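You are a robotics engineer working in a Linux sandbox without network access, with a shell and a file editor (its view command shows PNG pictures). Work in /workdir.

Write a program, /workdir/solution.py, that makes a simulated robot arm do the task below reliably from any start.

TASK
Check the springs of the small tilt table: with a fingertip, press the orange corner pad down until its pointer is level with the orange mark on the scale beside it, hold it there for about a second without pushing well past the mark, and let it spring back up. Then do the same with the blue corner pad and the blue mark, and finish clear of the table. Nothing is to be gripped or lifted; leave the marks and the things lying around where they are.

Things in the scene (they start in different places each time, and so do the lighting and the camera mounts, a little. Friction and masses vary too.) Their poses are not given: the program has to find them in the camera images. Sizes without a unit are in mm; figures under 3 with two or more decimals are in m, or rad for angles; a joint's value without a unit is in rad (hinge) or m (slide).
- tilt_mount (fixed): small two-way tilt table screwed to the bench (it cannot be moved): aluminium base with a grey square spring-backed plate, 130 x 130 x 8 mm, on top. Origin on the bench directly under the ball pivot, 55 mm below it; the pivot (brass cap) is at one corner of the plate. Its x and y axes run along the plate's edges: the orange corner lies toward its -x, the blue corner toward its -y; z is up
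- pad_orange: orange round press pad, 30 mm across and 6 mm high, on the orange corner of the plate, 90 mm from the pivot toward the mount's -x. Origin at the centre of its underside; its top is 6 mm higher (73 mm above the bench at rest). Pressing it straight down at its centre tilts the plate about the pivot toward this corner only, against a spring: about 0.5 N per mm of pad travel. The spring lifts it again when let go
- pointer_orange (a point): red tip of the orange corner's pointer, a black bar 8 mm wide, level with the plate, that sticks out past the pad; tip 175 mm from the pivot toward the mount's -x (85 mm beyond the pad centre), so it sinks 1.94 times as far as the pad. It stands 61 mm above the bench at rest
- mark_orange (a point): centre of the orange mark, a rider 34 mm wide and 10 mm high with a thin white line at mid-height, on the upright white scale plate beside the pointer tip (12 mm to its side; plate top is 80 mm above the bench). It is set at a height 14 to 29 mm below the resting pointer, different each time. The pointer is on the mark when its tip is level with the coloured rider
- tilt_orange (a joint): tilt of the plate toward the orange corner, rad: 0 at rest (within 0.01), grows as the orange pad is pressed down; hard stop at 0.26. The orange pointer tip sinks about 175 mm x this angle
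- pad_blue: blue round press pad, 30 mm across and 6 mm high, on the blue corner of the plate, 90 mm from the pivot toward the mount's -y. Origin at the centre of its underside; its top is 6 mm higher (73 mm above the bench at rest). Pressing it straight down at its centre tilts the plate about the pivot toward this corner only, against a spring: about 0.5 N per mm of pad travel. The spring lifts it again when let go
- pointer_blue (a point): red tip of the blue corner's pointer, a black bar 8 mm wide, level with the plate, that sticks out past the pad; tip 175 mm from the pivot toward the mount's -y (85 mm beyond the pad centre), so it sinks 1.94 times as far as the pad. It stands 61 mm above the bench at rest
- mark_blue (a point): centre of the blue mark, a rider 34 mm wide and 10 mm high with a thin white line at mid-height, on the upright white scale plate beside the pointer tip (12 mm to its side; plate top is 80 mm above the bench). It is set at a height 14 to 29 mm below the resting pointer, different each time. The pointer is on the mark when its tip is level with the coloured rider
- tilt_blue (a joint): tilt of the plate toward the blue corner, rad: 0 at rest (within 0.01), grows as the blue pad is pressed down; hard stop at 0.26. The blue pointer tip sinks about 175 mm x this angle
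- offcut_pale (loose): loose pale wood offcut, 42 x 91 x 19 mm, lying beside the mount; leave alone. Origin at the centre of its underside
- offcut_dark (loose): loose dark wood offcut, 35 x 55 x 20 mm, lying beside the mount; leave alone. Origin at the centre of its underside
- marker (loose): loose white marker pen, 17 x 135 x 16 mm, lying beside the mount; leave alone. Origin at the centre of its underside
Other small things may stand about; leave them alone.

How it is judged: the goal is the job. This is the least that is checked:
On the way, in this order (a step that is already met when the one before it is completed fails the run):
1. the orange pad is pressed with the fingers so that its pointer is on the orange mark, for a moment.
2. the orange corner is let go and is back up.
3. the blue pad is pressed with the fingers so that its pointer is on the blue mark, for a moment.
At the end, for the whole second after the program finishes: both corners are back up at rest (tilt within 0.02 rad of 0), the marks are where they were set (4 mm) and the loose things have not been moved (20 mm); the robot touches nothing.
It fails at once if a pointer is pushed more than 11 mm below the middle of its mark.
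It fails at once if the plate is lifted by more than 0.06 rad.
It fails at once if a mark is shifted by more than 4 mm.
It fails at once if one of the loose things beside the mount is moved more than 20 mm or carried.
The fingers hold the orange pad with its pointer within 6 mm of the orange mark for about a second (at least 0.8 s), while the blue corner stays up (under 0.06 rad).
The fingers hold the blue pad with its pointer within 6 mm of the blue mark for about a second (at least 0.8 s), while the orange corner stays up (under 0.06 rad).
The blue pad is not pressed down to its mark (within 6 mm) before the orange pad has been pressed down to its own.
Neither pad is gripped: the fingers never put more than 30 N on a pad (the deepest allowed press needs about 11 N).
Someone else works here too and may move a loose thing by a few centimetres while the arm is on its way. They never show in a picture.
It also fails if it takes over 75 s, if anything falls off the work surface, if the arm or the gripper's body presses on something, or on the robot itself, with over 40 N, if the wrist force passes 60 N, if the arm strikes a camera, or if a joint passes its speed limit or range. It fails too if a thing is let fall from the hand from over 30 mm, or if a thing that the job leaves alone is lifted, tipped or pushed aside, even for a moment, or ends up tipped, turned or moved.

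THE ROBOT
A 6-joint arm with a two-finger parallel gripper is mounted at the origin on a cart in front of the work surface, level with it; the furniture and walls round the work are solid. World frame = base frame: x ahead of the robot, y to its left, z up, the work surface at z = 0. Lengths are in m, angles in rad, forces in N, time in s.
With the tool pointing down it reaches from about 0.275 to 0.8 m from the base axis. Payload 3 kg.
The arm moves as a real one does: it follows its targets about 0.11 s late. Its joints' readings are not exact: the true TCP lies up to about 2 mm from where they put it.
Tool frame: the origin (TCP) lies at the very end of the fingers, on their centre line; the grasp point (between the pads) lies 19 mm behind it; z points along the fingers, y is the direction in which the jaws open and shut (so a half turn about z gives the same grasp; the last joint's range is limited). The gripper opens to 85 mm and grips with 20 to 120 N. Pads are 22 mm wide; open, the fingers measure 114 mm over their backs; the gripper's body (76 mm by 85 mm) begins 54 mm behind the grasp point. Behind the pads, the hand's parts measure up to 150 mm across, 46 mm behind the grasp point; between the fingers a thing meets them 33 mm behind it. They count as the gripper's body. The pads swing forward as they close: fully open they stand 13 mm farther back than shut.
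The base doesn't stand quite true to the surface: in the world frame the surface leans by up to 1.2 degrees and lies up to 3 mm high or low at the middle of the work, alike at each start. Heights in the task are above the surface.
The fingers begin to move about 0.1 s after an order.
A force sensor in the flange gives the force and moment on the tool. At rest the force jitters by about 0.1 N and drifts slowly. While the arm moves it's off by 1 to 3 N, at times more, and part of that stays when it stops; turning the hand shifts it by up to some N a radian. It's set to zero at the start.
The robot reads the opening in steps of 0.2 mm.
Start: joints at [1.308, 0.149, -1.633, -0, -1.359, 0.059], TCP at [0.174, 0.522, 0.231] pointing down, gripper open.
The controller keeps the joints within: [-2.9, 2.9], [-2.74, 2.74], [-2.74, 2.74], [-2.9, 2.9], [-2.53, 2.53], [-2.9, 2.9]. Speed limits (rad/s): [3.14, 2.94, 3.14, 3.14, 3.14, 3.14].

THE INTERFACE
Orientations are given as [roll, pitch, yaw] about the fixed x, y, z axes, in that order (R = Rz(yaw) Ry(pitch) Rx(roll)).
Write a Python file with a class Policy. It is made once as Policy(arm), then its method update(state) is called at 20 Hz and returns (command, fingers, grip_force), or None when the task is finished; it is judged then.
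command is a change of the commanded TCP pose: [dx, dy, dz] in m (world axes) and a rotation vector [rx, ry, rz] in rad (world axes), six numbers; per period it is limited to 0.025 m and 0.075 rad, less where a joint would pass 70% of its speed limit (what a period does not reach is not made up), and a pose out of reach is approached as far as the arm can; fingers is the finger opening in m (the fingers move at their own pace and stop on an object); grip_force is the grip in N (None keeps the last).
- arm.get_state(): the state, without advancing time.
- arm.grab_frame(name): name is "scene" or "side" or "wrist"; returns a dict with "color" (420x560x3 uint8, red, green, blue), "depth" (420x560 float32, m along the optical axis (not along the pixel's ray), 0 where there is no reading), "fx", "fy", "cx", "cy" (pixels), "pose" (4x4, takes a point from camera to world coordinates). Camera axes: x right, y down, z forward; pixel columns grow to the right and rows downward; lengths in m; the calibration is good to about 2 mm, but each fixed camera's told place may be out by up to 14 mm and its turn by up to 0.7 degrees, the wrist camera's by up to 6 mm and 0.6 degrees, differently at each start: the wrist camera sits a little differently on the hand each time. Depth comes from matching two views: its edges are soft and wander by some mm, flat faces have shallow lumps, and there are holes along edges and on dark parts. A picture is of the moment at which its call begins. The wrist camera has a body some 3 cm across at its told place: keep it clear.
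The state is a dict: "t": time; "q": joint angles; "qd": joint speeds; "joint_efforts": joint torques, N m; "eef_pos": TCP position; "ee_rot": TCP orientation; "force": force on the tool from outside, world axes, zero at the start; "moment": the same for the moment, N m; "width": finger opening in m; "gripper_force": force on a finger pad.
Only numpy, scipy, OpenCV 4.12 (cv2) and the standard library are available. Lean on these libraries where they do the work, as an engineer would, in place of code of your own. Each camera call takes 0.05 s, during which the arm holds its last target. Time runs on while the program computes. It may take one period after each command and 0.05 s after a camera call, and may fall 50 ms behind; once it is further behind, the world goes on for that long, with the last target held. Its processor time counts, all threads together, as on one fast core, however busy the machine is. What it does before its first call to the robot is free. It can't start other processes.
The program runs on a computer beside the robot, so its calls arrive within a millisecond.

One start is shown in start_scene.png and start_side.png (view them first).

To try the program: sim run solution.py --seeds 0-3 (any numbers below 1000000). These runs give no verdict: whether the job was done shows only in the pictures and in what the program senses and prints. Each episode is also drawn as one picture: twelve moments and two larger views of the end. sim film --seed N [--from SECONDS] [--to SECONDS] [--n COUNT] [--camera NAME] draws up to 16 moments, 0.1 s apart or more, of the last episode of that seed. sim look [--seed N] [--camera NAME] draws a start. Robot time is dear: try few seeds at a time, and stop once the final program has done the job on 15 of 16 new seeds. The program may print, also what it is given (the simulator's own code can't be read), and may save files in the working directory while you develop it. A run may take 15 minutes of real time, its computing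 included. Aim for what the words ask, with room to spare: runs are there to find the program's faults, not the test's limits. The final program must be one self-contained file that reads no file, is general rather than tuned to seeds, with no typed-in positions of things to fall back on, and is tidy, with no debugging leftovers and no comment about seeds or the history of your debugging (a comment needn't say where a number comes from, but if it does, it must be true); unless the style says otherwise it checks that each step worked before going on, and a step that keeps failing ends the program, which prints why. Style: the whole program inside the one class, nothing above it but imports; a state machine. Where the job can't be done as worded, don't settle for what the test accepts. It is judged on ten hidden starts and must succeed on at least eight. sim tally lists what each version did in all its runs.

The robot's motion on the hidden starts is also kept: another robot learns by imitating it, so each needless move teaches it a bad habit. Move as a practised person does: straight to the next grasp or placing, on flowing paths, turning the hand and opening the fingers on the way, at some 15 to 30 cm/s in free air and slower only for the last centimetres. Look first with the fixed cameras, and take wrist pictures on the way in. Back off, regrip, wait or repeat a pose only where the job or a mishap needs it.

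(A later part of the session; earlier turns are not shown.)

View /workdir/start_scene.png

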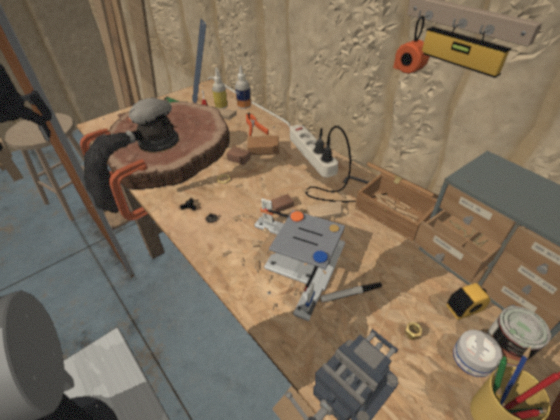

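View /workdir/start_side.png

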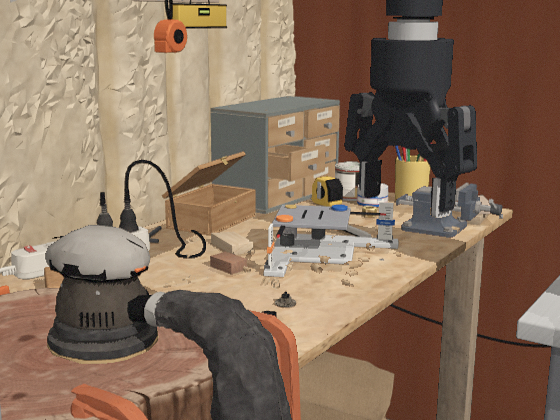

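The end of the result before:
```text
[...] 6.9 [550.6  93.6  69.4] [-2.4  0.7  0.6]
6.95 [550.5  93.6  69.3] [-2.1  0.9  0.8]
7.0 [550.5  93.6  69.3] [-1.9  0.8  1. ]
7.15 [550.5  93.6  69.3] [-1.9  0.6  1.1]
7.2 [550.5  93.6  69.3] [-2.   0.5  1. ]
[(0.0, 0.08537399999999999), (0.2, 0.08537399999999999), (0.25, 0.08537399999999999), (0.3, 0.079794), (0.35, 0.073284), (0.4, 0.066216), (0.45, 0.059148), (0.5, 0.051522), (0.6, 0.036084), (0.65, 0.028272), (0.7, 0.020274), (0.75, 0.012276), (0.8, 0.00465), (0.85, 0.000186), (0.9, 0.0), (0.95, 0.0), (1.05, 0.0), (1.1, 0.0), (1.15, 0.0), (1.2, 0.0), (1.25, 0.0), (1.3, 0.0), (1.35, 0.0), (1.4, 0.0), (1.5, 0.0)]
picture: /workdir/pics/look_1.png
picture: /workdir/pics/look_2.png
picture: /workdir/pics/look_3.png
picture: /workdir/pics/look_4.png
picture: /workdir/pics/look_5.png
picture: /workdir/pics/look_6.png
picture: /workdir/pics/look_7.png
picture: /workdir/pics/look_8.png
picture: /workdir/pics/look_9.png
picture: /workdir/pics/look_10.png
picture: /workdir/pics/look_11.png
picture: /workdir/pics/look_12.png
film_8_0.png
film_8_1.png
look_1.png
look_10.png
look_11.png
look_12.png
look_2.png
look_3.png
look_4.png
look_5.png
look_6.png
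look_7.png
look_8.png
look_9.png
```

```bash
cd /workdir; python3 -c "
import cv2,numpy as np
I=[cv2.imread(f'pics/look_{i}.png') for i in range(1,13)];print(I[0].shape)
I=[cv2.resize(i,(560,420))[150:330,170:440] for i in I]
cv2.imwrite('o.png',cv2.resize(np.vstack([np.hstack(I[i:i+3]) for i in range(0,12,3)]),None,fx=2.2,fy=2.2))"
```

View /workdir/o.png

```text
(420, 560, 3)
```

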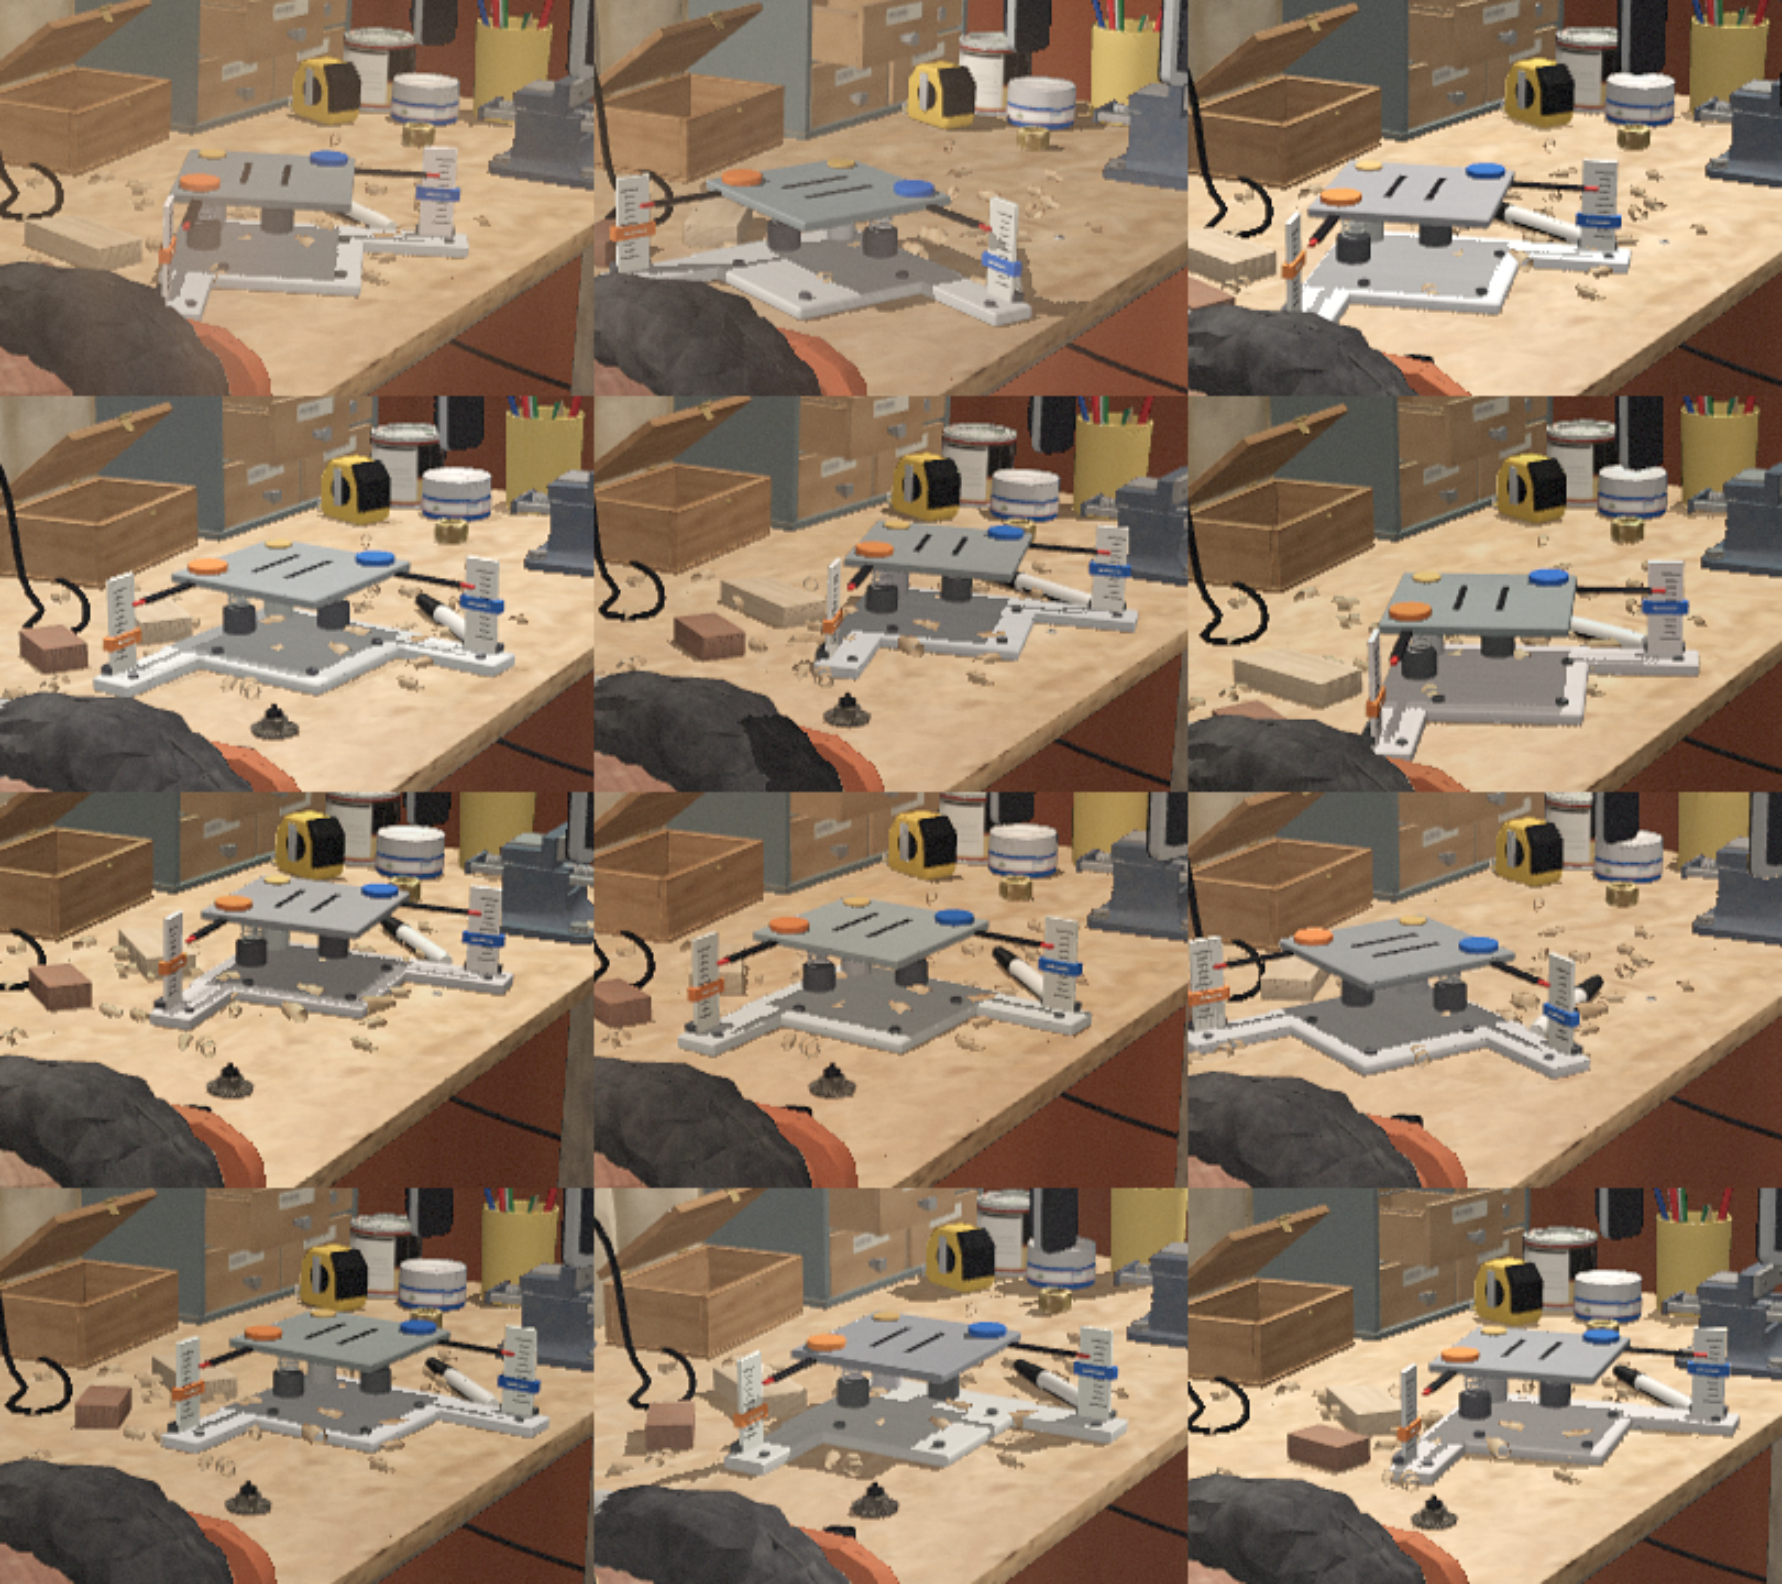

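```bash
cd /workdir; cat > solution.py <<'E'
import itertools

import cv2
import numpy as np
from scipy.interpolate import BPoly, interp1d
from scipy.optimize import minimize_scalar
from scipy.spatial.transform import Rotation


class Policy:
    """Presses the tilt table's orange, then its blue pad down to its mark.

    The scene camera finds the table and the side camera reads the marks. A wrist
    picture on the way in centres the shut fingertips on the pads. Each press is
    steered by the pointer, as the side camera sees it.

    LOOK -> APPROACH -> PRESS -> HOLD -> CROSS -> PRESS -> HOLD -> LEAVE -> CHECK
    A press that goes wrong leads to RETRY, and a step that keeps failing to GIVE_UP.
    """

    # The tilt table, in the mount's frame (m).
    CORNERS = ("orange", "blue")
    OUTWARD = {"orange": np.array([-1.0, 0.0, 0.0]), "blue": np.array([0.0, -1.0, 0.0])}
    SCALE_SIDE = {"orange": np.array([0.0, 1.0, 0.0]), "blue": np.array([1.0, 0.0, 0.0])}
    UP = np.array([0.0, 0.0, 1.0])
    PIVOT_HEIGHT = 0.055
    PAD_ARM, PAD_TOP, PAD_RADIUS, PAD_THICKNESS = 0.090, 0.073, 0.015, 0.006
    CAP_TOP, CAP_RADIUS = 0.070, 0.011
    POINTER_ARM, POINTER_HEIGHT, RED_LENGTH = 0.175, 0.061, 0.010
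    SCALE_OFFSET = 0.012
    SCALE_SECTION = (0.026, 0.0035)
    RIDER_SIZE = (0.034, 0.008, 0.010)
    MARK_DROPS = (0.014, 0.029)
    MAX_TILT = 0.26

    # The robot.
    PERIOD, LAG, MAX_STEP = 0.05, 0.11, 0.024
    FINGERTIP_HALF = np.array([0.011, 0.007])   # shut, along the tool's x and y
    SHUT, GRIP = 0.0, 20.0

    # The motion.
    CRUISE, PRESS_SPEED, RELEASE_SPEED, ACCELERATION = 0.26, 0.035, 0.06, 0.6
    HOVER = 0.012           # the slow stroke begins this high above a pad
    CLEARANCE = 0.10        # the hand finishes this high above the pads
    AIM_OUTWARD = 0.004     # a tilted pad bears on the fingertip's inner edge
    LOOK_FROM = (0.16, 0.12, 0.08)   # path still to go when a wrist picture is tried
    HOLD_TIME, PRESS_TIMEOUT = 1.0, 5.0
    ON_MARK, OFF_MARK, AT_REST = 0.0015, 0.0035, 0.003   # at the pointer's tip
    FORCE_LIMIT = 16.0
    TRIES = 3

    def __init__(self, arm):
        self.arm = arm
        self.states = {
            "LOOK": self.look, "APPROACH": self.approach, "PRESS": self.press,
            "HOLD": self.hold, "CROSS": self.cross, "RETRY": self.retry,
            "LEAVE": self.leave, "CHECK": self.check, "GIVE_UP": self.give_up,
        }
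        self.phase, self.since = "LOOK", 0.0
        self.corner = self.CORNERS[0]
        self.failures = {}
        self.origin = self.axes = None      # the mount's pose in the world
        self.gauges = {}                    # per corner: what the side camera read
        self.looks = list(self.LOOK_FROM)
        self.centred = False
        self.speed = 0.0
        self.heights = []                   # (time, commanded height)

        self.state = arm.get_state()
        self.target = np.array(self.state["eef_pos"], float)
        self.yaw = float(self.state["ee_rot"][2])
        self.commanded_at = self.state["t"]

    def update(self, state):
        self.state = state
        position, yaw = self.target.copy(), self.yaw
        self.states[self.phase]()
        if self.phase == "DONE":
            return None
        self.commanded_at = self.now()
        self.heights.append((self.commanded_at, self.target[2]))
        command = np.r_[self.target - position, 0.0, 0.0, self.yaw - yaw]
        return command, None if self.origin is None else self.SHUT, self.GRIP

    # ---------------------------------------------------------------- states

    def look(self):
        """Find the table and read both marks before anything moves."""
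        if not self.find_table(self.arm.grab_frame("scene")):
            why = "the scene camera does not show the tilt table"
        elif not self.read_gauges(self.arm.grab_frame("side")):
            why = "the side camera does not show both pointers and marks"
        else:
            for corner, gauge in self.gauges.items():
                print(f"{corner} mark: {1e3 * gauge['drop']:.1f} mm below its pointer")
            goal = self.hover_point()
            self.plan([self.target, self.target + (goal - self.target) * [0.45, 0.45, 0.0],
                       goal + 0.12 * self.UP, goal], self.PRESS_SPEED, yaw=self.pressing_yaw())
            return self.enter("APPROACH")
        if self.out_of_tries("look"):
            self.stop(why)

    def approach(self):
        """Swing over to the pad, bending the path to what the wrist camera shows."""
        if self.looks and self.length - self.travelled < self.looks[0]:
            self.looks.pop(0)
            old = self.hover_point()
            if self.refine_table(self.arm.grab_frame("wrist")):
                self.centred, self.looks = True, []
                self.bend(self.hover_point() - old)
            elif not self.looks and not self.centred:
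                return self.abandon("the wrist camera does not show the pads")
        if self.follow():
            self.begin_press()

    def press(self):
        """Push down until the pointer is level with the mark."""
        height = self.height_reached()
        sink = self.pointer_sink(self.arm.grab_frame("side"), self.corner)
        drop = self.gauges[self.corner]["drop"]
        if sink is not None and sink > self.AT_REST:
            level = height - (drop - sink) * self.lever
            self.level += (0.5 if self.touching else 1.0) * (level - self.level)
            self.touching = True
        elif sink is not None:
            self.level = min(self.level, height - (drop - self.AT_REST) * self.lever)

        if self.overloaded():
            return self.mishap("the pad resists too much")
        if not self.touching and height < self.pad_top()[2] - 0.012:
            return self.mishap("the pointer does not follow the finger")
        if self.now() - self.since > self.PRESS_TIMEOUT:
            return self.mishap("the pointer does not settle on the mark")
        if self.touching and abs(height - self.level) < self.ON_MARK * self.lever:
            self.sinks = []
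            self.enter("HOLD")

        gap = self.level - self.target[2]
        limit = self.PRESS_SPEED * self.elapsed()
        step = gap if self.phase == "HOLD" else np.clip(0.7 * gap, -limit, limit)
        self.target = self.stroke_point(self.target[2] + step)

    def hold(self):
        """Keep still for a second, watching that the pointer stays on the mark."""
        sink = self.pointer_sink(self.arm.grab_frame("side"), self.corner)
        if sink is not None:
            self.sinks.append(sink)
        if self.overloaded():
            return self.mishap("the pad resists too much")
        past = np.median(self.sinks[-3:]) - self.gauges[self.corner]["drop"] if self.sinks else None
        if past is not None and len(self.sinks) >= 3 and abs(past) > self.OFF_MARK:
            if self.out_of_tries(self.corner):
                return self.abandon(f"the {self.corner} pointer does not stay on its mark")
            return self.enter("PRESS")
        if self.now() - self.since < self.HOLD_TIME:
            return
        reading = "hidden" if past is None else f"{1e3 * past:+.1f} mm past the mark"
        print(f"{self.corner} pad held, pointer {reading}")

        if self.corner == self.CORNERS[-1]:
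            self.plan_exit()
            return self.enter("LEAVE")
        released = self.stroke_point(self.pad_top()[2] + 0.003)
        self.corner = self.CORNERS[-1]
        goal = self.hover_point()
        self.plan([released, released + 0.045 * self.UP, goal + 0.04 * self.UP, goal],
                  self.PRESS_SPEED)
        self.enter("CROSS")

    def cross(self):
        """Let the first pad up and hop to the second; press only if the first is back up."""
        if not self.follow():
            return
        first = self.CORNERS[0]
        if self.is_up(self.arm.grab_frame("side"), first):
            self.begin_press()
            self.target = self.stroke_point(self.target[2] - self.PRESS_SPEED * self.elapsed())
        elif self.out_of_tries("spring back"):
            self.abandon(f"the {first} corner is not seen to spring back")

    def retry(self):
        """Rise off the pad, then come in again with a fresh wrist picture."""
        if self.follow():
            goal = self.hover_point()
            self.plan([self.target, goal + 0.03 * self.UP, goal], self.PRESS_SPEED)
            self.looks = [np.inf]
            self.enter("APPROACH")

    def leave(self):
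        """Let the pad up and rise clear of the table."""
        if self.follow():
            self.enter("CHECK")

    def check(self):
        """Both corners must be back at rest."""
        frame = self.arm.grab_frame("side")
        if all(self.is_up(frame, corner) for corner in self.CORNERS):
            print("done: both corners pressed to their marks and back up")
            self.enter("DONE")
        elif self.out_of_tries("final check"):
            self.stop("a corner is not seen to spring back")

    def give_up(self):
        """Get clear of the table, then end."""
        if self.follow():
            self.stop(self.reason)

    # ----------------------------------------------------------- transitions

    def enter(self, phase):
        self.phase, self.since = phase, self.now()

    def begin_press(self):
        outward = self.axes @ self.OUTWARD[self.corner]
        tool = Rotation.from_euler("z", self.yaw).as_matrix()
        edge = np.abs(outward @ tool[:, :2]) @ self.FINGERTIP_HALF
        self.lever = (self.PAD_ARM + self.AIM_OUTWARD - edge) / self.POINTER_ARM
        self.level = self.pad_top()[2] - self.gauges[self.corner]["drop"] * self.lever
        self.touching = False
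        self.free_force = self.state["force"][2]
        self.enter("PRESS")

    def out_of_tries(self, step):
        self.failures[step] = self.failures.get(step, 0) + 1
        return self.failures[step] >= self.TRIES

    def mishap(self, why):
        if self.out_of_tries(self.corner):
            return self.abandon(f"{self.corner} press: {why}")
        print(f"{self.corner} press: {why}; trying again")
        self.plan_exit()
        self.enter("RETRY")

    def abandon(self, why):
        self.reason = why
        self.plan_exit()
        self.enter("GIVE_UP")

    def stop(self, why):
        print(f"stopped: {why}")
        self.enter("DONE")

    # ---------------------------------------------------------------- motion

    def now(self):
        return self.arm.get_state()["t"]

    def elapsed(self):
        """Time that the next command has to cover."""
        return np.clip(self.now() - self.commanded_at, self.PERIOD, 2 * self.PERIOD)

    def height_reached(self):
        """The commanded height that the lagging arm has got to by now."""
        return np.interp(self.now() - self.LAG, *np.transpose(self.heights[-12:]))

    def overloaded(self):
        return self.state["force"][2] - self.free_force > self.FORCE_LIMIT

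    def pad_top(self):
        return self.to_world(self.pad_centre(self.corner))

    def hover_point(self):
        return self.stroke_point(self.pad_top()[2] + self.HOVER)

    def stroke_point(self, height):
        """The fingertip's place at this height, on the arc of the tilting pad."""
        pad = self.pad_top()
        tilt = max(pad[2] - height, 0.0) / self.PAD_ARM
        swing = (self.PAD_TOP - self.PIVOT_HEIGHT) * np.sin(tilt) - self.PAD_ARM * (1 - np.cos(tilt))
        point = pad + (self.AIM_OUTWARD + swing) * (self.axes @ self.OUTWARD[self.corner])
        return np.r_[point[:2], height]

    def pressing_yaw(self):
        """The hand square to the plate, its camera on the side away from the robot."""
        bearing = np.arctan2(self.origin[1], self.origin[0])
        mount = np.arctan2(self.axes[1, 0], self.axes[0, 0])
        return mount + np.pi / 2 * np.round((bearing - mount) / (np.pi / 2))

    def plan(self, controls, end_speed, yaw=None):
        """Lay a path straight to the first control point, then along their Bezier curve."""
        controls = np.array(controls)
        curve = BPoly(controls[:, None], [0, 1])(np.linspace(0, 1, 100))
        points = np.vstack([np.linspace(self.target, controls[0], 10), curve])
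        arc = np.r_[0.0, np.cumsum(np.linalg.norm(np.diff(points, axis=0), axis=1))]
        self.arc, distinct = np.unique(arc.round(7), return_index=True)
        self.points, self.length, self.travelled = points[distinct], self.arc[-1], 0.0
        self.end_speed = end_speed
        self.yaws = (self.yaw, self.yaw if yaw is None else yaw)

    def plan_exit(self):
        top = max(self.pad_top()[2] + self.CLEARANCE, self.target[2] + 0.01)
        self.plan([self.target, np.r_[self.target[:2], top]], 0.0)

    def bend(self, shift):
        """Move the path's end, blending the shift in over what is left of it."""
        share = (self.arc - self.travelled) / (0.8 * (self.length - self.travelled))
        self.points = self.points + self.ease(share)[:, None] * shift

    def follow(self):
        """Advance the target along the path; True once it is at the end."""
        dt = self.elapsed()
        left = self.length - self.travelled
        braking = np.sqrt(self.end_speed ** 2 + self.ACCELERATION * left)
        above_pad = max(self.target[2] - self.pad_top()[2], 0.0)
        releasing = np.sqrt(self.RELEASE_SPEED ** 2 + 2 * self.ACCELERATION * above_pad)
        self.speed = min(self.CRUISE, self.speed + self.ACCELERATION * dt, braking, releasing)
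        self.travelled = min(self.travelled + min(self.speed * dt, self.MAX_STEP), self.length)
        self.target = interp1d(self.arc, self.points, axis=0)(self.travelled)
        turned = self.ease(self.travelled / (0.85 * self.length))
        self.yaw = self.yaws[0] + turned * (self.yaws[1] - self.yaws[0])
        if self.travelled < self.length:
            return False
        self.speed = 0.0
        return True

    @staticmethod
    def ease(share):
        share = np.clip(share, 0.0, 1.0)
        return share * share * (3 - 2 * share)

    # --------------------------------------------------------- the table's pose

    def to_world(self, points):
        return points @ self.axes.T + self.origin

    def pad_centre(self, corner):
        return self.PAD_ARM * self.OUTWARD[corner] + self.PAD_TOP * self.UP

    @staticmethod
    def fit_pose(model, seen):
        """Origin and axes of the upright frame that best lays the model points on the seen ones."""
        model, seen = np.array(model), np.array(seen)
        a, b = ((p - p.mean(axis=0))[:, :2] @ [1, 1j] for p in (model, seen))
        axes = Rotation.from_euler("z", np.angle(np.vdot(a, b))).as_matrix()
        return seen.mean(axis=0) - axes @ model.mean(axis=0), axes

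    def find_table(self, frame):
        """Find an orange and a blue disc, rightly spaced, with a grey plate between them."""
        model = [self.pad_centre(corner) for corner in self.CORNERS]
        spacing = np.linalg.norm(model[0] - model[1])
        pads = [[centre for centre, fill in self.discs(frame, corner, self.PAD_TOP, 0.03,
                                                       self.PAD_RADIUS) if 0.45 < fill < 1.7]
                for corner in self.CORNERS]
        saturation = cv2.cvtColor(frame["color"], cv2.COLOR_RGB2HSV)[..., 1]
        found = []
        for orange, blue in itertools.product(*pads):
            misfit = abs(np.linalg.norm(orange - blue) - spacing) + abs(orange[2] - blue[2])
            if misfit < 0.025:
                between = self.patch(saturation, self.project(frame, (orange + blue) / 2), 6)
                if np.median(between) < 70:
                    found.append((misfit, [orange, blue]))
        if found:
            self.origin, self.axes = self.fit_pose(model, min(found, key=lambda f: f[0])[1])
        return bool(found)

    def refine_table(self, frame):
        """Refit the pose to those of the pads and the pivot cap that the wrist sees whole."""
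        marks = [(corner, self.pad_centre(corner), self.PAD_RADIUS) for corner in self.CORNERS]
        marks.append(("brass", self.CAP_TOP * self.UP, self.CAP_RADIUS))
        model, seen = [], []
        for colour, point, radius in marks:
            expected = self.to_world(point)
            near = [centre for centre, fill in self.discs(frame, colour, expected[2], 0.028, radius)
                    if 0.85 < fill < 1.4 and np.linalg.norm(centre - expected) < 0.04]
            if near:
                model.append(point)
                seen.append(min(near, key=lambda centre: np.linalg.norm(centre - expected)))
        if len(seen) < 2:
            return False
        origin, axes = self.fit_pose(model, seen)
        if np.abs(np.array(model) @ axes.T + origin - seen).max() > 0.005:
            return False
        self.origin, self.axes = origin - self.wrist_error(frame), axes
        return True

    def wrist_error(self, frame):
        """How far off the wrist camera places the shut fingertips, across the tool (world axes)."""
        tool = Rotation.from_euler("xyz", self.state["ee_rot"]).as_matrix()
        v, u = np.nonzero((frame["depth"] > 0) & (frame["depth"] < 0.19))
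        points = (self.unproject(frame, u, v, frame["depth"][v, u]) - self.state["eef_pos"]) @ tool
        fingers = np.all(np.abs(points - [self.FINGERTIP_HALF[0], 0.0, -0.01]) < [0.012, 0.02, 0.025], axis=1)
        v, points = v[fingers], points[fingers]
        rows = np.flatnonzero(np.bincount(v) >= 15)
        if not len(rows) or self.state["width"] > 0.002:
            return np.zeros(3)
        across = points[(v > rows[0]) & (v <= rows[0] + 5), 1].mean()
        face = (v > rows[0] + 2) & (v < rows[0] + 25) & (np.abs(points[:, 1] - across) < 0.005)
        error = np.array([np.median(points[face, 0]) - self.FINGERTIP_HALF[0], across, 0.0])
        return tool @ error if np.linalg.norm(error) < 0.012 else np.zeros(3)

    def discs(self, frame, colour, height, tolerance, radius):
        """Level patches of a colour near a height: (top centre, area as a share of the disc's)."""
        v, u = np.nonzero((self.colour_score(frame["color"], colour) > 0.5) & (frame["depth"] > 0))
        z = self.unproject(frame, u, v, frame["depth"][v, u])[:, 2]
        level = np.abs(z - height) < tolerance
        heights, mask = np.full(frame["depth"].shape, np.nan), np.zeros(frame["depth"].shape, np.uint8)
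        heights[v[level], u[level]], mask[v[level], u[level]] = z[level], 1
        mask = cv2.morphologyEx(mask, cv2.MORPH_CLOSE, np.ones((3, 3), np.uint8))
        eye, found = frame["pose"][:3, 3], []
        for outline in cv2.findContours(mask, cv2.RETR_EXTERNAL, cv2.CHAIN_APPROX_SIMPLE)[0]:
            if cv2.contourArea(outline) < 20:
                continue
            x, y, w, h = cv2.boundingRect(outline)
            top = np.nanmedian(heights[y:y + h, x:x + w])
            rim = cv2.convexHull(outline)[:, 0]
            rays = self.unproject(frame, rim[:, 0], rim[:, 1], np.ones(len(rim))) - eye
            reach = (top - self.PAD_THICKNESS / 2 - eye[2]) / rays[:, 2]
            flat = (1e3 * (eye + rays * reach[:, None])[:, :2]).astype(np.float32)
            moments = cv2.moments(flat)
            centre = np.array([moments["m10"], moments["m01"]]) / moments["m00"] / 1e3
            seen_radius = np.sqrt(moments["m00"] / np.pi) / 1e3 + 0.5 * reach.mean() / frame["fx"]
            found.append((np.r_[centre, top], (seen_radius / radius) ** 2))
        return found

    # ------------------------------------------------------ pointers and marks

    def read_gauges(self, frame):
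        """Find the resting pointers in the side picture and how far below each its mark is."""
        fit = 1.0
        reach = 45
        for corner in self.CORNERS:
            score = cv2.blur(self.colour_score(frame["color"], corner), (11, 3))
            pad = self.project(frame, self.to_world(self.pad_centre(corner)))
            tip = self.project(frame, self.to_world(self.red_centre(corner, 0.0)))
            fit = fit * self.patch(cv2.dilate(score, np.ones((5, 5))), pad, reach)
            fit = fit * self.patch(cv2.dilate(self.redness(frame["color"]), np.ones((9, 9))), tip, reach)
        shift = np.array(cv2.minMaxLoc(cv2.blur(fit, (5, 5)))[3]) - reach

        for corner in self.CORNERS:
            expected = self.project(frame, self.to_world(self.red_centre(corner, 0.0)))
            tip = self.find_red(frame, [expected + shift], 7)
            if tip is None:
                return False
            tilts = np.linspace(-0.06, self.MAX_TILT, 33)
            track = self.project(frame, self.to_world(np.array([self.red_centre(corner, t) for t in tilts])))
            drop = self.find_mark(frame, corner, tip - expected)
            if drop is None:
                return False
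            self.gauges[corner] = {"drop": drop, "track": track + tip - expected,
                                   "sinks": self.POINTER_ARM * np.sin(tilts)}
        return True

    def red_centre(self, corner, tilt):
        """The middle of a pointer's red end at this tilt, in the mount's frame."""
        out, up = self.POINTER_ARM - self.RED_LENGTH / 2, self.POINTER_HEIGHT - self.PIVOT_HEIGHT
        cos, sin = np.cos(tilt), np.sin(tilt)
        return ((out * cos + up * sin) * self.OUTWARD[corner]
                + (self.PIVOT_HEIGHT + up * cos - out * sin) * self.UP)

    def find_red(self, frame, pixels, reach):
        """The centre of the reddest spot near a run of pixels, or None."""
        red = self.redness(frame["color"])
        zone = np.zeros(red.shape, np.uint8)
        for pixel in np.round(pixels).astype(int):
            cv2.circle(zone, pixel.tolist(), reach, 1, -1)
        spot = cv2.minMaxLoc(cv2.GaussianBlur(red, (3, 3), 0), zone)[3]
        around = self.patch(red, spot, 4)
        if around[3:6, 3:6].max() < 50:
            return None
        moments = cv2.moments(np.maximum(around - 0.5 * around.max(), 0))
        return np.array(spot) - 4 + np.array([moments["m10"], moments["m01"]]) / moments["m00"]

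    def find_mark(self, frame, corner, shift):
        """Slide the rider's outline down its scale to the best match; its depth below the pointer."""
        basis = np.array([self.OUTWARD[corner], self.SCALE_SIDE[corner], self.UP])
        cube = np.array(list(itertools.product((-0.5, 0.5), repeat=3)))
        rider = cube * self.RIDER_SIZE
        scale = cube * [*self.SCALE_SECTION, 0.04] + (self.RIDER_SIZE[2] / 2 + 0.02) * self.UP

        def pixels(points, drop):
            centre = [self.POINTER_ARM, self.SCALE_OFFSET, self.POINTER_HEIGHT - drop]
            return self.project(frame, self.to_world((points + centre) @ basis)) + shift

        zoom, middle = 8, np.mean(self.MARK_DROPS)
        centre = pixels(np.zeros(3), middle)
        half = np.ceil(np.ptp(pixels(rider, middle), axis=0) / 2).astype(int) + 2
        template = np.zeros(zoom * (2 * half[::-1] + 1), np.float32)
        for solid, value in ((rider, 1.0), (scale, 0.0)):
            outline = zoom * (pixels(solid, middle) - centre + half + 0.5) - 0.5
            cv2.fillConvexPoly(template, cv2.convexHull(np.round(outline).astype(np.int32)), value)
        template = cv2.resize(template, None, fx=1 / zoom, fy=1 / zoom, interpolation=cv2.INTER_AREA)
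        score = self.colour_score(frame["color"], corner)

        def match(drop):
            views = (cv2.getRectSubPix(score, template.shape[::-1], tuple(pixels(np.zeros(3), drop) + [du, 0]))
                     for du in np.arange(-3, 3.1, 0.5))
            return max(cv2.matchTemplate(view, template, cv2.TM_CCOEFF_NORMED)[0, 0] for view in views)

        drops = np.arange(self.MARK_DROPS[0] - 0.005, self.MARK_DROPS[1] + 0.005, 0.00025)
        matches = np.array([match(drop) for drop in drops])
        best = matches.argmax()
        if matches[best] < 0.5 or best in (0, len(drops) - 1):
            return None
        return float(drops[best])

    def pointer_sink(self, frame, corner):
        """How far the pointer's tip is below its resting place, or None if it is not seen."""
        gauge = self.gauges[corner]
        tip = self.find_red(frame, gauge["track"], 2)
        return None if tip is None else np.interp(tip[1], gauge["track"][:, 1], gauge["sinks"])

    def is_up(self, frame, corner):
        sink = self.pointer_sink(frame, corner)
        return sink is not None and abs(sink) < self.AT_REST

    # -------------------------------------------------------------- pictures

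    @staticmethod
    def colour_score(image, colour):
        """0 to 1: how much each pixel is of this colour, in light or in shade."""
        red, green, blue = cv2.split(image.astype(np.float32))
        more, less, none, full = {"orange": (red, green, 0.11, 0.24), "blue": (blue, red, 0.12, 0.36),
                                  "brass": (red, blue, 0.12, 0.30)}[colour]
        return np.clip(((more - less) / (more + less + 20) - none) / (full - none), 0, 1)

    @staticmethod
    def redness(image):
        """Large on the pointers' red, small on orange and on wood."""
        red, green, blue = cv2.split(image.astype(np.float32))
        return np.maximum(red - green - np.maximum(green - blue, 0), 0)

    @staticmethod
    def patch(image, pixel, reach):
        return cv2.getRectSubPix(image, (2 * reach + 1, 2 * reach + 1), tuple(map(float, pixel)))

    @staticmethod
    def project(frame, points):
        seen = (points - frame["pose"][:3, 3]) @ frame["pose"][:3, :3]
        return seen[..., :2] / seen[..., 2:] * [frame["fx"], frame["fy"]] + [frame["cx"], frame["cy"]]

    @staticmethod
    def unproject(frame, u, v, depth):
        seen = np.column_stack([(u - frame["cx"]) / frame["fx"] * depth,
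                                (v - frame["cy"]) / frame["fy"] * depth, depth])
        return seen @ frame["pose"][:3, :3].T + frame["pose"][:3, 3]
E
sed -i '/minimize_scalar/d' solution.py
cat > off.py <<'E'
import pickle,glob,time,numpy as np,cv2
from solution import Policy
np.set_printoptions(precision=4,suppress=True,linewidth=200)
class A:
    def __init__(s,st): s.st=st
    def get_state(s): return s.st
def info(p): return p.origin,round(np.degrees(np.arctan2(p.axes[1,0],p.axes[0,0])),1)
if __name__=='__main__':
  for fn in sorted(glob.glob('d/*.pkl')):
    F=pickle.load(open(fn,'rb'));p=Policy(A(F['st']))
    t=time.process_time();a=p.find_table(F['scene']);t1=time.process_time();b=p.read_gauges(F['side']);t2=time.process_time()
    print(fn,a,b,info(p),[round(g['drop']*1e3,1) for g in p.gauges.values()],round(t1-t,3),round(t2-t1,3),[[round(f,2) for c,f in p.discs(F['scene'],k,.073,.03,.015)] for k in p.CORNERS])
  for fn in sorted(glob.glob('e/*.pkl')):
    L,S=pickle.load(open(fn,'rb'));p=Policy(A(L[0]['st']))
    p.find_table(L[0]['scene']);p.read_gauges(L[0]['side']);o,ax=p.origin,p.axes;print(fn,info(p))
    for d in L[4:]:
        p.origin,p.axes=o,ax;p.state=d['st'];t=time.process_time()
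        r=p.refine_table(d['wrist']);t=time.process_time()-t
        fills=[[round(f,2) for c,f in p.discs(d['wrist'],k,.073,.028,rr) if f>.3] for k,rr in (('orange',.015),('blue',.015),('brass',.011))]
        print(d['tag'],d['st']['eef_pos'],r,info(p),p.wrist_error(d['wrist']),round(t,3),fills,[np.round(1e3*p.pointer_sink(d['side'],c),1) for c in p.CORNERS] if 'side' in d else '')
E
python3 off.py | sed 's/np.float64//g'
```

```text
d/s0.pkl True True (array([ 0.5521,  0.0575, -0.0067]), (-95.8)) [24.3, 16.3] 0.036 2.827 [[(0.4), (1.08), (1.13), (10.11), (5.28), (9.63), (6.65), (5.4)], [(0.34), (0.92)]]
d/s1.pkl True True (array([ 0.5587,  0.0504, -0.0117]), (-85.0)) [18.8, 24.3] 0.032 2.724 [[(0.52), (1.16), (8.12), (4.45)], [(0.39), (0.92)]]
d/s2.pkl True True (array([0.5806, 0.0318, 0.0059]), (-85.6)) [23.5, 28.5] 0.019 2.624 [[(0.22), (1.02), (1.0), (11.23), (7.39)], [(0.8)]]
d/s3.pkl True True (array([ 0.5776,  0.0012, -0.0065]), (-77.2)) [24.5, 28.0] 0.024 2.53 [[(0.88), (0.99), (1.04), (22.56), (6.91), (2.24), (31.77)], [(0.3), (0.93)]]
d/s4.pkl True True (array([ 0.5495,  0.1205, -0.0004]), (-89.2)) [21.3, 22.5] 0.013 2.89 [[(0.94), (0.87), (9.37), (7.67)], [(0.25), (0.8)]]
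d/s5.pkl True True (array([ 0.5529,  0.1012, -0.0042]), (-83.7)) [19.3, 20.5] 0.023 2.958 [[(0.71), (0.94), (8.58), (6.2)], [(0.38), (0.93)]]
e/124.pkl (array([0.5806, 0.0318, 0.0059]), (-85.6))
mv [0.3619 0.3326 0.2036] False (array([0.5806, 0.0318, 0.0059]), (-85.6)) [-0.0018 -0.0012 -0.    ] 0.034 [[(7.88)], [], [(1.35), (28.06)]] 
mv [0.4405 0.2481 0.19  ] True (array([ 0.5832,  0.0349, -0.0036]), (-85.4)) [-0.0021 -0.0009 -0.    ] 0.108 [[(1.09), (2.28)], [(1.1)], [(2.05), (1.94), (3.59), (6.96)]] 
mv [0.51   0.1782 0.1795] True (array([ 0.583 ,  0.0345, -0.0023]), (-85.4)) [-0.0022 -0.0005 -0.    ] 0.132 [[(1.02)], [(1.07)], [(1.03), (1.93)]] 
mv [0.5585 0.1336 0.1708] True (array([ 0.5831,  0.0346, -0.0016]), (-85.2)) [-0.0022 -0.0001 -0.    ] 0.16 [[(1.01)], [(0.96)], [(1.02), (1.92)]] 
high [0.5727 0.1203 0.1686] True (array([ 0.5824,  0.0344, -0.0007]), (-85.5)) [-0.0022  0.0001 -0.    ] 0.191 [[(1.01)], [(0.61)], [(1.0), (1.94)]] [(-0.0), (0.2)]
mid [0.5725 0.1202 0.1184] True (array([ 0.5826,  0.0337, -0.0007]), (-85.5)) [-0.0022 -0.0001  0.    ] 0.191 [[(1.03)], [], [(1.03), (1.95)]] [(-0.0), (0.2)]
low [0.5721 0.1201 0.0883] True (array([ 0.5858,  0.0278, -0.0007]), (-86.7)) [-0.0055  0.0058  0.    ] 0.255 [[(0.88)], [], [(1.05), (1.69)]] [(-0.0), (0.2)]
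press [0.572  0.1201 0.0782] False (array([0.5806, 0.0318, 0.0059]), (-85.6)) [ 0.0048  0.0006 -0.    ] 0.187 [[(0.84)], [], [(1.07), (1.6)]] [(-0.0), (0.2)]
press [0.5722 0.1201 0.0756] False (array([0.5806, 0.0318, 0.0059]), (-85.6)) [ 0.0046  0.0002 -0.    ] 0.175 [[(0.84)], [], [(1.06), (1.61)]] [(-0.0), (0.2)]
press [0.5721 0.1201 0.0723] False (array([0.5806, 0.0318, 0.0059]), (-85.6)) [ 0.005   0.0001 -0.    ] 0.176 [[(0.83)], [], [(1.06), (1.59)]] [(-0.0), (0.1)]
press [0.5724 0.1202 0.0697] False (array([0.5806, 0.0318, 0.0059]), (-85.6)) [0.0046 0.0003 0.    ] 0.159 [[(0.82)], [], [(1.07), (1.56)]] [(2.9), (0.5)]
high [0.4993 0.032  0.1323] True (array([ 0.5828,  0.0347, -0.0005]), (-85.3)) [-0.0022  0.0001 -0.    ] 0.158 [[(1.02)], [(1.0)], [(0.99), (0.4), (1.94)]] [(-0.0), (0.3)]
mid [0.4923 0.028  0.112 ] True (array([ 0.5828,  0.0348, -0.0005]), (-85.3)) [-0.0022 -0.0002 -0.    ] 0.241 [[(1.03)], [(1.0)], [(1.0), (1.95)]] [(0.0), (0.2)]
low [0.492  0.0279 0.0812] True (array([0.5806, 0.031 , 0.0001]), (-85.2)) [ 0.0004  0.0032 -0.    ] 0.273 [[(1.05)], [(0.77)], [(1.0), (1.97)]] [(-0.0), (0.2)]
press [0.4918 0.0279 0.0713] True (array([0.5766, 0.0333, 0.0002]), (-85.2)) [ 0.0044  0.0007 -0.    ] 0.275 [[(1.06)], [(0.66)], [(1.0), (1.98)]] [(0.0), (0.2)]
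press [0.4922 0.0279 0.0687] True (array([0.5763, 0.0334, 0.0002]), (-85.2)) [0.0046 0.0006 0.    ] 0.235 [[(1.06)], [(0.62)], [(1.0), (1.99)]] [(-0.0), (2.0)]
press [0.492  0.0279 0.0655] True (array([0.5762, 0.0333, 0.0001]), (-85.2)) [ 0.0043  0.0007 -0.    ] 0.269 [[(1.06)], [(0.62)], [(1.0), (2.0)]] [(-0.1), (7.6)]
press [0.4918 0.0279 0.0625] True (array([0.5755, 0.0334, 0.0001]), (-85.2)) [ 0.0045  0.0005 -0.    ] 0.515 [[(1.07)], [(0.6)], [(1.0), (2.0)]] [(-0.0), (13.5)]
e/92.pkl (array([ 0.5776,  0.0012, -0.0065]), (-77.2))
mv [0.3541 0.3171 0.1966] False (array([ 0.5776,  0.0012, -0.0065]), (-77.2)) [-0.0049  0.0031 -0.    ] 0.027 [[(3.94)], [], [(19.13)]] 
mv [0.4292 0.226  0.1813] True (array([ 0.5724, -0.    , -0.0032]), (-76.8)) [-0.0038  0.0038 -0.    ] 0.089 [[(1.1)], [(0.98)], [(2.11), (6.48)]] 
mv [0.4959 0.1505 0.1689] True (array([ 0.5715, -0.0002, -0.0024]), (-77.2)) [-0.003   0.0043 -0.    ] 0.132 [[(1.03)], [(0.96)], [(1.05), (1.96)]] 
mv [0.5424 0.102  0.1589] True (array([ 0.5714, -0.0004, -0.0015]), (-77.4)) [-0.0027  0.005   0.    ] 0.125 [[(1.02)], [], [(1.01), (1.94)]] 
high [0.5558 0.0874 0.1563] True (array([ 0.5712, -0.    , -0.0014]), (-77.5)) [-0.0025  0.0048  0.    ] 0.113 [[(1.01)], [], [(1.01), (1.95)]] [(0.3), (-0.0)]
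mid [0.5507 0.0933 0.1121] True (array([ 0.5713, -0.0005, -0.0014]), (-78.1)) [-0.0024  0.0049  0.    ] 0.112 [[(0.95)], [], [(1.03), (1.81)]] [(0.3), (-0.0)]
low [0.5502 0.0935 0.0818] False (array([ 0.5776,  0.0012, -0.0065]), (-77.2)) [-0.0024 -0.001   0.    ] 0.094 [[(0.74)], [], [(1.06), (1.4)]] [(0.3), (-0.0)]
press [0.5501 0.0935 0.0718] False (array([ 0.5776,  0.0012, -0.0065]), (-77.2)) [ 0.003   0.0001 -0.    ] 0.109 [[(0.64)], [], [(1.06), (1.26)]] [(0.3), (-0.0)]
press [0.5505 0.0936 0.0693] False (array([ 0.5776,  0.0012, -0.0065]), (-77.2)) [0.0028 0.0005 0.    ] 0.085 [[(0.62)], [], [(1.07), (1.17)]] [(3.4), (0.6)]
press [0.5504 0.0936 0.0661] False (array([ 0.5776,  0.0012, -0.0065]), (-77.2)) [ 0.0029  0.0002 -0.    ] 0.125 [[(0.61)], [], [(1.1), (1.18)]] [(9.0), (0.3)]
press [0.5504 0.0936 0.0631] False (array([ 0.5776,  0.0012, -0.0065]), (-77.2)) [0.003  0.0007 0.    ] 0.08 [[(0.6)], [], [(1.13), (1.16)]] [(14.2), (0.1)]
high [ 0.4885 -0.0212  0.1275] True (array([ 0.5715,  0.0006, -0.0015]), (-77.3)) [-0.0026  0.005  -0.    ] 0.098 [[(1.04)], [(0.97)], [(1.0), (1.96)]] [(-0.0), (-0.0)]
mid [ 0.4822 -0.01    0.1123] True (array([ 0.5718,  0.001 , -0.0016]), (-77.2)) [-0.0024  0.0046 -0.    ] 0.113 [[(1.03)], [(0.93)], [(1.0), (1.94)]] [(0.0), (-0.0)]
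low [ 0.4815 -0.01    0.0805] True (array([ 0.5716,  0.0084, -0.0011]), (-77.2)) [-0.0021 -0.0031  0.    ] 0.169 [[(1.05)], [(0.66)], [(1.0), (1.96)]] [(-0.0), (-0.0)]
press [ 0.4814 -0.01    0.0705] True (array([ 0.5653,  0.004 , -0.0011]), (-77.2)) [ 0.0042  0.0012 -0.    ] 0.163 [[(1.05)], [(0.57)], [(1.0), (1.96)]] [(0.0), (-0.0)]
press [ 0.4818 -0.01    0.0679] True (array([ 0.5651,  0.0041, -0.0012]), (-77.2)) [0.0042 0.001  0.    ] 0.109 [[(1.05)], [(0.53)], [(1.0), (1.97)]] [(0.4), (3.4)]
press [ 0.4814 -0.01    0.0647] True (array([ 0.5651,  0.0041, -0.0013]), (-77.2)) [ 0.0037  0.001  -0.    ] 0.11 [[(1.05)], [(0.52)], [(1.0), (1.97)]] [(1.3), (9.3)]
press [ 0.4812 -0.01    0.0617] True (array([ 0.5641,  0.004 , -0.0015]), (-77.1)) [ 0.0042  0.001  -0.    ] 0.13 [[(1.05)], [(0.5)], [(1.01), (1.98)]] [(1.7), (14.9)]
```

```bash
cd /workdir; python3 - <<'E'
s=open('solution.py').read()
def rep(a,b):
    global s
    assert s.count(a)==1,a
    s=s.replace(a,b)
rep('''        self.arm = arm
''','''        cv2.setNumThreads(1)
        self.arm = arm
''')
rep('''            near = [centre for centre, fill in self.discs(frame, colour, expected[2], 0.028, radius)
                    if 0.85 < fill < 1.4 and np.linalg.norm(centre - expected) < 0.04]
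''','''            view = self.crop(frame, expected, 0.055)
            near = [centre for centre, fill in self.discs(view, colour, expected[2], 0.028, radius)
                    if 0.85 < fill < 1.3 and np.linalg.norm(centre - expected) < 0.04]
''')
rep('''        v, u = np.nonzero((frame["depth"] > 0) & (frame["depth"] < 0.19))
''','''        frame = self.crop(frame, self.state["eef_pos"], 0.025)
        v, u = np.nonzero(frame["depth"])
''')
rep('''        fingers = np.all(np.abs(points - [self.FINGERTIP_HALF[0], 0.0, -0.01]) < [0.012, 0.02, 0.025], axis=1)
''','''        offsets = np.abs(points - [self.FINGERTIP_HALF[0], 0.0, -0.01])
        fingers = np.all(offsets < [0.012, 0.02, 0.025], axis=1)
''')
a=s.index('        score = self.colour_score(frame["color"], corner)\n\n        def match')
b=s.index('        best = matches.argmax()')
s=s[:a]+'''        score = self.colour_score(frame["color"], corner)

        drops = np.arange(self.MARK_DROPS[0] - 0.005, self.MARK_DROPS[1] + 0.005, 0.00025)
        places = np.array([pixels(np.zeros(3), drop) for drop in drops])
        sideways = np.column_stack([np.arange(-3, 3.1, 0.5), np.zeros(13)])
        views = [cv2.getRectSubPix(score, template.shape[::-1], tuple(place + nudge)).ravel()
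                 for place in places for nudge in sideways]
        likeness = 1 - cdist(views, [template.ravel()], "correlation")
        matches = np.nan_to_num(likeness).reshape(len(drops), -1).max(axis=1)
'''+s[b:]
rep('from scipy.spatial.transform','from scipy.spatial.distance import cdist\nfrom scipy.spatial.transform')
rep('''    @staticmethod
    def patch(''','''    def crop(self, frame, point, radius):
        """The part of a frame that shows the space within a radius of a world point."""
        reach = radius * frame["fx"] / max((point - frame["pose"][:3, 3]) @ frame["pose"][:3, 2], radius)
        pixel, size = self.project(frame, point), np.array(frame["depth"].shape[::-1])
        left, top = np.clip(pixel - reach, 0, size - 1).astype(int)
        right, bottom = np.clip(pixel + reach, 0, size - 1).astype(int) + 1
        return dict(frame, cx=frame["cx"] - left, cy=frame["cy"] - top,
                    color=frame["color"][top:bottom, left:right],
                    depth=frame["depth"][top:bottom, left:right])

    @staticmethod
    def patch(''')
rep('''        seen = np.column_stack([(u - frame["cx"]) / frame["fx"] * depth,
                                (v - frame["cy"]) / frame["fy"] * depth, depth])
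        return seen @ frame["pose"][:3, :3].T + frame["pose"][:3, 3]''','''        seen = np.column_stack([(u - frame["cx"]) / frame["fx"] * depth,
                                (v - frame["cy"]) / frame["fy"] * depth, depth])
        return np.einsum("ij,nj->ni", frame["pose"][:3, :3], seen) + frame["pose"][:3, 3]''')
rep('''        fit = 1.0
        reach = 45
''','''        fit, reach = 1.0, 45
        red = cv2.dilate(self.redness(frame["color"]), np.ones((9, 9)))
''')
rep('''self.patch(cv2.dilate(self.redness(frame["color"]), np.ones((9, 9))), tip, reach)''','self.patch(red, tip, reach)')
open('solution.py','w').write(s)
E
python3 off.py | sed 's/np.float64//g' | cut -c1-150 | grep -v press; python3 - <<'E'
import cProfile,pickle,pstats
from off import *
F=pickle.load(open('d/s0.pkl','rb'));p=Policy(A(F['st']));p.find_table(F['scene'])
cProfile.run("p.read_gauges(F['side']);[p.pointer_sink(F['side'],'blue') for i in range(10)]",'/tmp/p');pstats.Stats('/tmp/p').sort_stats('cumtime').print_stats(14)
E
```

```text
d/s0.pkl True True (array([ 0.5521,  0.0575, -0.0067]), (-95.8)) [24.3, 16.3] 0.027 0.151 [[(0.4), (1.08), (1.13), (10.11), (5.28), (9.63), (6.65), (5
d/s1.pkl True True (array([ 0.5587,  0.0504, -0.0117]), (-85.0)) [18.8, 24.3] 0.011 0.098 [[(0.52), (1.16), (8.12), (4.45)], [(0.39), (0.92)]]
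d/s2.pkl True True (array([0.5806, 0.0318, 0.0059]), (-85.6)) [23.5, 28.5] 0.014 0.114 [[(0.22), (1.02), (1.0), (11.23), (7.39)], [(0.8)]]
d/s3.pkl True True (array([ 0.5776,  0.0012, -0.0065]), (-77.2)) [24.5, 28.0] 0.013 0.103 [[(0.88), (0.99), (1.04), (22.56), (6.91), (2.24), (31.77)],
d/s4.pkl True True (array([ 0.5495,  0.1205, -0.0004]), (-89.2)) [21.3, 22.5] 0.013 0.106 [[(0.94), (0.87), (9.37), (7.67)], [(0.25), (0.8)]]
d/s5.pkl True True (array([ 0.5529,  0.1012, -0.0042]), (-83.7)) [19.3, 20.5] 0.013 0.095 [[(0.71), (0.94), (8.58), (6.2)], [(0.38), (0.93)]]
e/124.pkl (array([0.5806, 0.0318, 0.0059]), (-85.6))
mv [0.3619 0.3326 0.2036] False (array([0.5806, 0.0318, 0.0059]), (-85.6)) [-0.0018 -0.0012 -0.    ] 0.001 [[(7.88)], [], [(1.35), (28.06)]] 
mv [0.4405 0.2481 0.19  ] True (array([ 0.5832,  0.0349, -0.0036]), (-85.4)) [-0.0021 -0.0009 -0.    ] 0.003 [[(1.09), (2.28)], [(1.1)], [(2.05), (1.9
mv [0.51   0.1782 0.1795] True (array([ 0.583 ,  0.0345, -0.0023]), (-85.4)) [-0.0022 -0.0005 -0.    ] 0.003 [[(1.02)], [(1.07)], [(1.03), (1.93)]] 
mv [0.5585 0.1336 0.1708] True (array([ 0.5831,  0.0346, -0.0016]), (-85.2)) [-0.0022 -0.0001 -0.    ] 0.004 [[(1.01)], [(0.96)], [(1.02), (1.92)]] 
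high [0.5727 0.1203 0.1686] True (array([ 0.5824,  0.0344, -0.0007]), (-85.5)) [-0.0022  0.0001 -0.    ] 0.003 [[(1.01)], [(0.61)], [(1.0), (1.94)]] [
mid [0.5725 0.1202 0.1184] True (array([ 0.5826,  0.0337, -0.0007]), (-85.5)) [-0.0022 -0.0001  0.    ] 0.004 [[(1.03)], [], [(1.03), (1.95)]] [(-0.0)
low [0.5721 0.1201 0.0883] True (array([ 0.5858,  0.0278, -0.0007]), (-86.7)) [-0.0055  0.0058  0.    ] 0.004 [[(0.88)], [], [(1.05), (1.69)]] [(-0.0)
high [0.4993 0.032  0.1323] True (array([ 0.5828,  0.0347, -0.0005]), (-85.3)) [-0.0022  0.0001 -0.    ] 0.004 [[(1.02)], [(1.0)], [(0.99), (0.4), (1.
mid [0.4923 0.028  0.112 ] True (array([ 0.5828,  0.0348, -0.0005]), (-85.3)) [-0.0022 -0.0002 -0.    ] 0.006 [[(1.03)], [(1.0)], [(1.0), (1.95)]] [(0
low [0.492  0.0279 0.0812] True (array([0.5806, 0.031 , 0.0001]), (-85.2)) [ 0.0004  0.0032 -0.    ] 0.006 [[(1.05)], [(0.77)], [(1.0), (1.97)]] [(-0.
e/92.pkl (array([ 0.5776,  0.0012, -0.0065]), (-77.2))
mv [0.3541 0.3171 0.1966] False (array([ 0.5776,  0.0012, -0.0065]), (-77.2)) [-0.0049  0.0031 -0.    ] 0.001 [[(3.94)], [], [(19.13)]] 
mv [0.4292 0.226  0.1813] True (array([ 0.5724, -0.    , -0.0032]), (-76.8)) [-0.0038  0.0038 -0.    ] 0.003 [[(1.1)], [(0.98)], [(2.11), (6.48)]] 
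mv [0.4959 0.1505 0.1689] True (array([ 0.5715, -0.0002, -0.0024]), (-77.2)) [-0.003   0.0043 -0.    ] 0.004 [[(1.03)], [(0.96)], [(1.05), (1.96)]] 
mv [0.5424 0.102  0.1589] True (array([ 0.5714, -0.0004, -0.0015]), (-77.4)) [-0.0027  0.005   0.    ] 0.003 [[(1.02)], [], [(1.01), (1.94)]] 
high [0.5558 0.0874 0.1563] True (array([ 0.5712, -0.    , -0.0014]), (-77.5)) [-0.0025  0.0048  0.    ] 0.003 [[(1.01)], [], [(1.01), (1.95)]] [(0.3)
mid [0.5507 0.0933 0.1121] True (array([ 0.5713, -0.0005, -0.0014]), (-78.1)) [-0.0024  0.0049  0.    ] 0.004 [[(0.95)], [], [(1.03), (1.81)]] [(0.3),
low [0.5502 0.0935 0.0818] False (array([ 0.5776,  0.0012, -0.0065]), (-77.2)) [-0.0024 -0.001   0.    ] 0.004 [[(0.74)], [], [(1.06), (1.4)]] [(0.3),
high [ 0.4885 -0.0212  0.1275] True (array([ 0.5715,  0.0006, -0.0015]), (-77.3)) [-0.0026  0.005  -0.    ] 0.005 [[(1.04)], [(0.97)], [(1.0), (1.96)]
mid [ 0.4822 -0.01    0.1123] True (array([ 0.5718,  0.001 , -0.0016]), (-77.2)) [-0.0024  0.0046 -0.    ] 0.005 [[(1.03)], [(0.93)], [(1.0), (1.94)]]
low [ 0.4815 -0.01    0.0805] True (array([ 0.5716,  0.0084, -0.0011]), (-77.2)) [-0.0021 -0.0031  0.    ] 0.005 [[(1.05)], [(0.66)], [(1.0), (1.96)]]
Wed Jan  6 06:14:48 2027    /tmp/p

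         7494 function calls in 0.134 seconds

   Ordered by: cumulative time
   List reduced from 104 to 14 due to restriction <14>

   ncalls  tottime  percall  cumtime  percall filename:lineno(function)
        1    0.000    0.000    0.134    0.134 {built-in method builtins.exec}
        1    0.000    0.000    0.134    0.134 <string>:1(<module>)
        1    0.002    0.002    0.105    0.105 /workdir/solution.py:421(read_gauges)
        2    0.019    0.009    0.081    0.040 /workdir/solution.py:467(find_mark)
       12    0.002    0.000    0.038    0.003 /workdir/solution.py:454(find_red)
     2616    0.038    0.000    0.038    0.000 {getRectSubPix}
       13    0.010    0.001    0.030    0.002 /workdir/solution.py:520(redness)
       10    0.000    0.000    0.029    0.003 /workdir/solution.py:500(pointer_sink)
       17    0.022    0.001    0.022    0.001 {split}
        4    0.003    0.001    0.013    0.003 /workdir/solution.py:512(colour_score)
       37    0.008    0.000    0.008    0.000 {method 'astype' of 'numpy.ndarray' objects}
```

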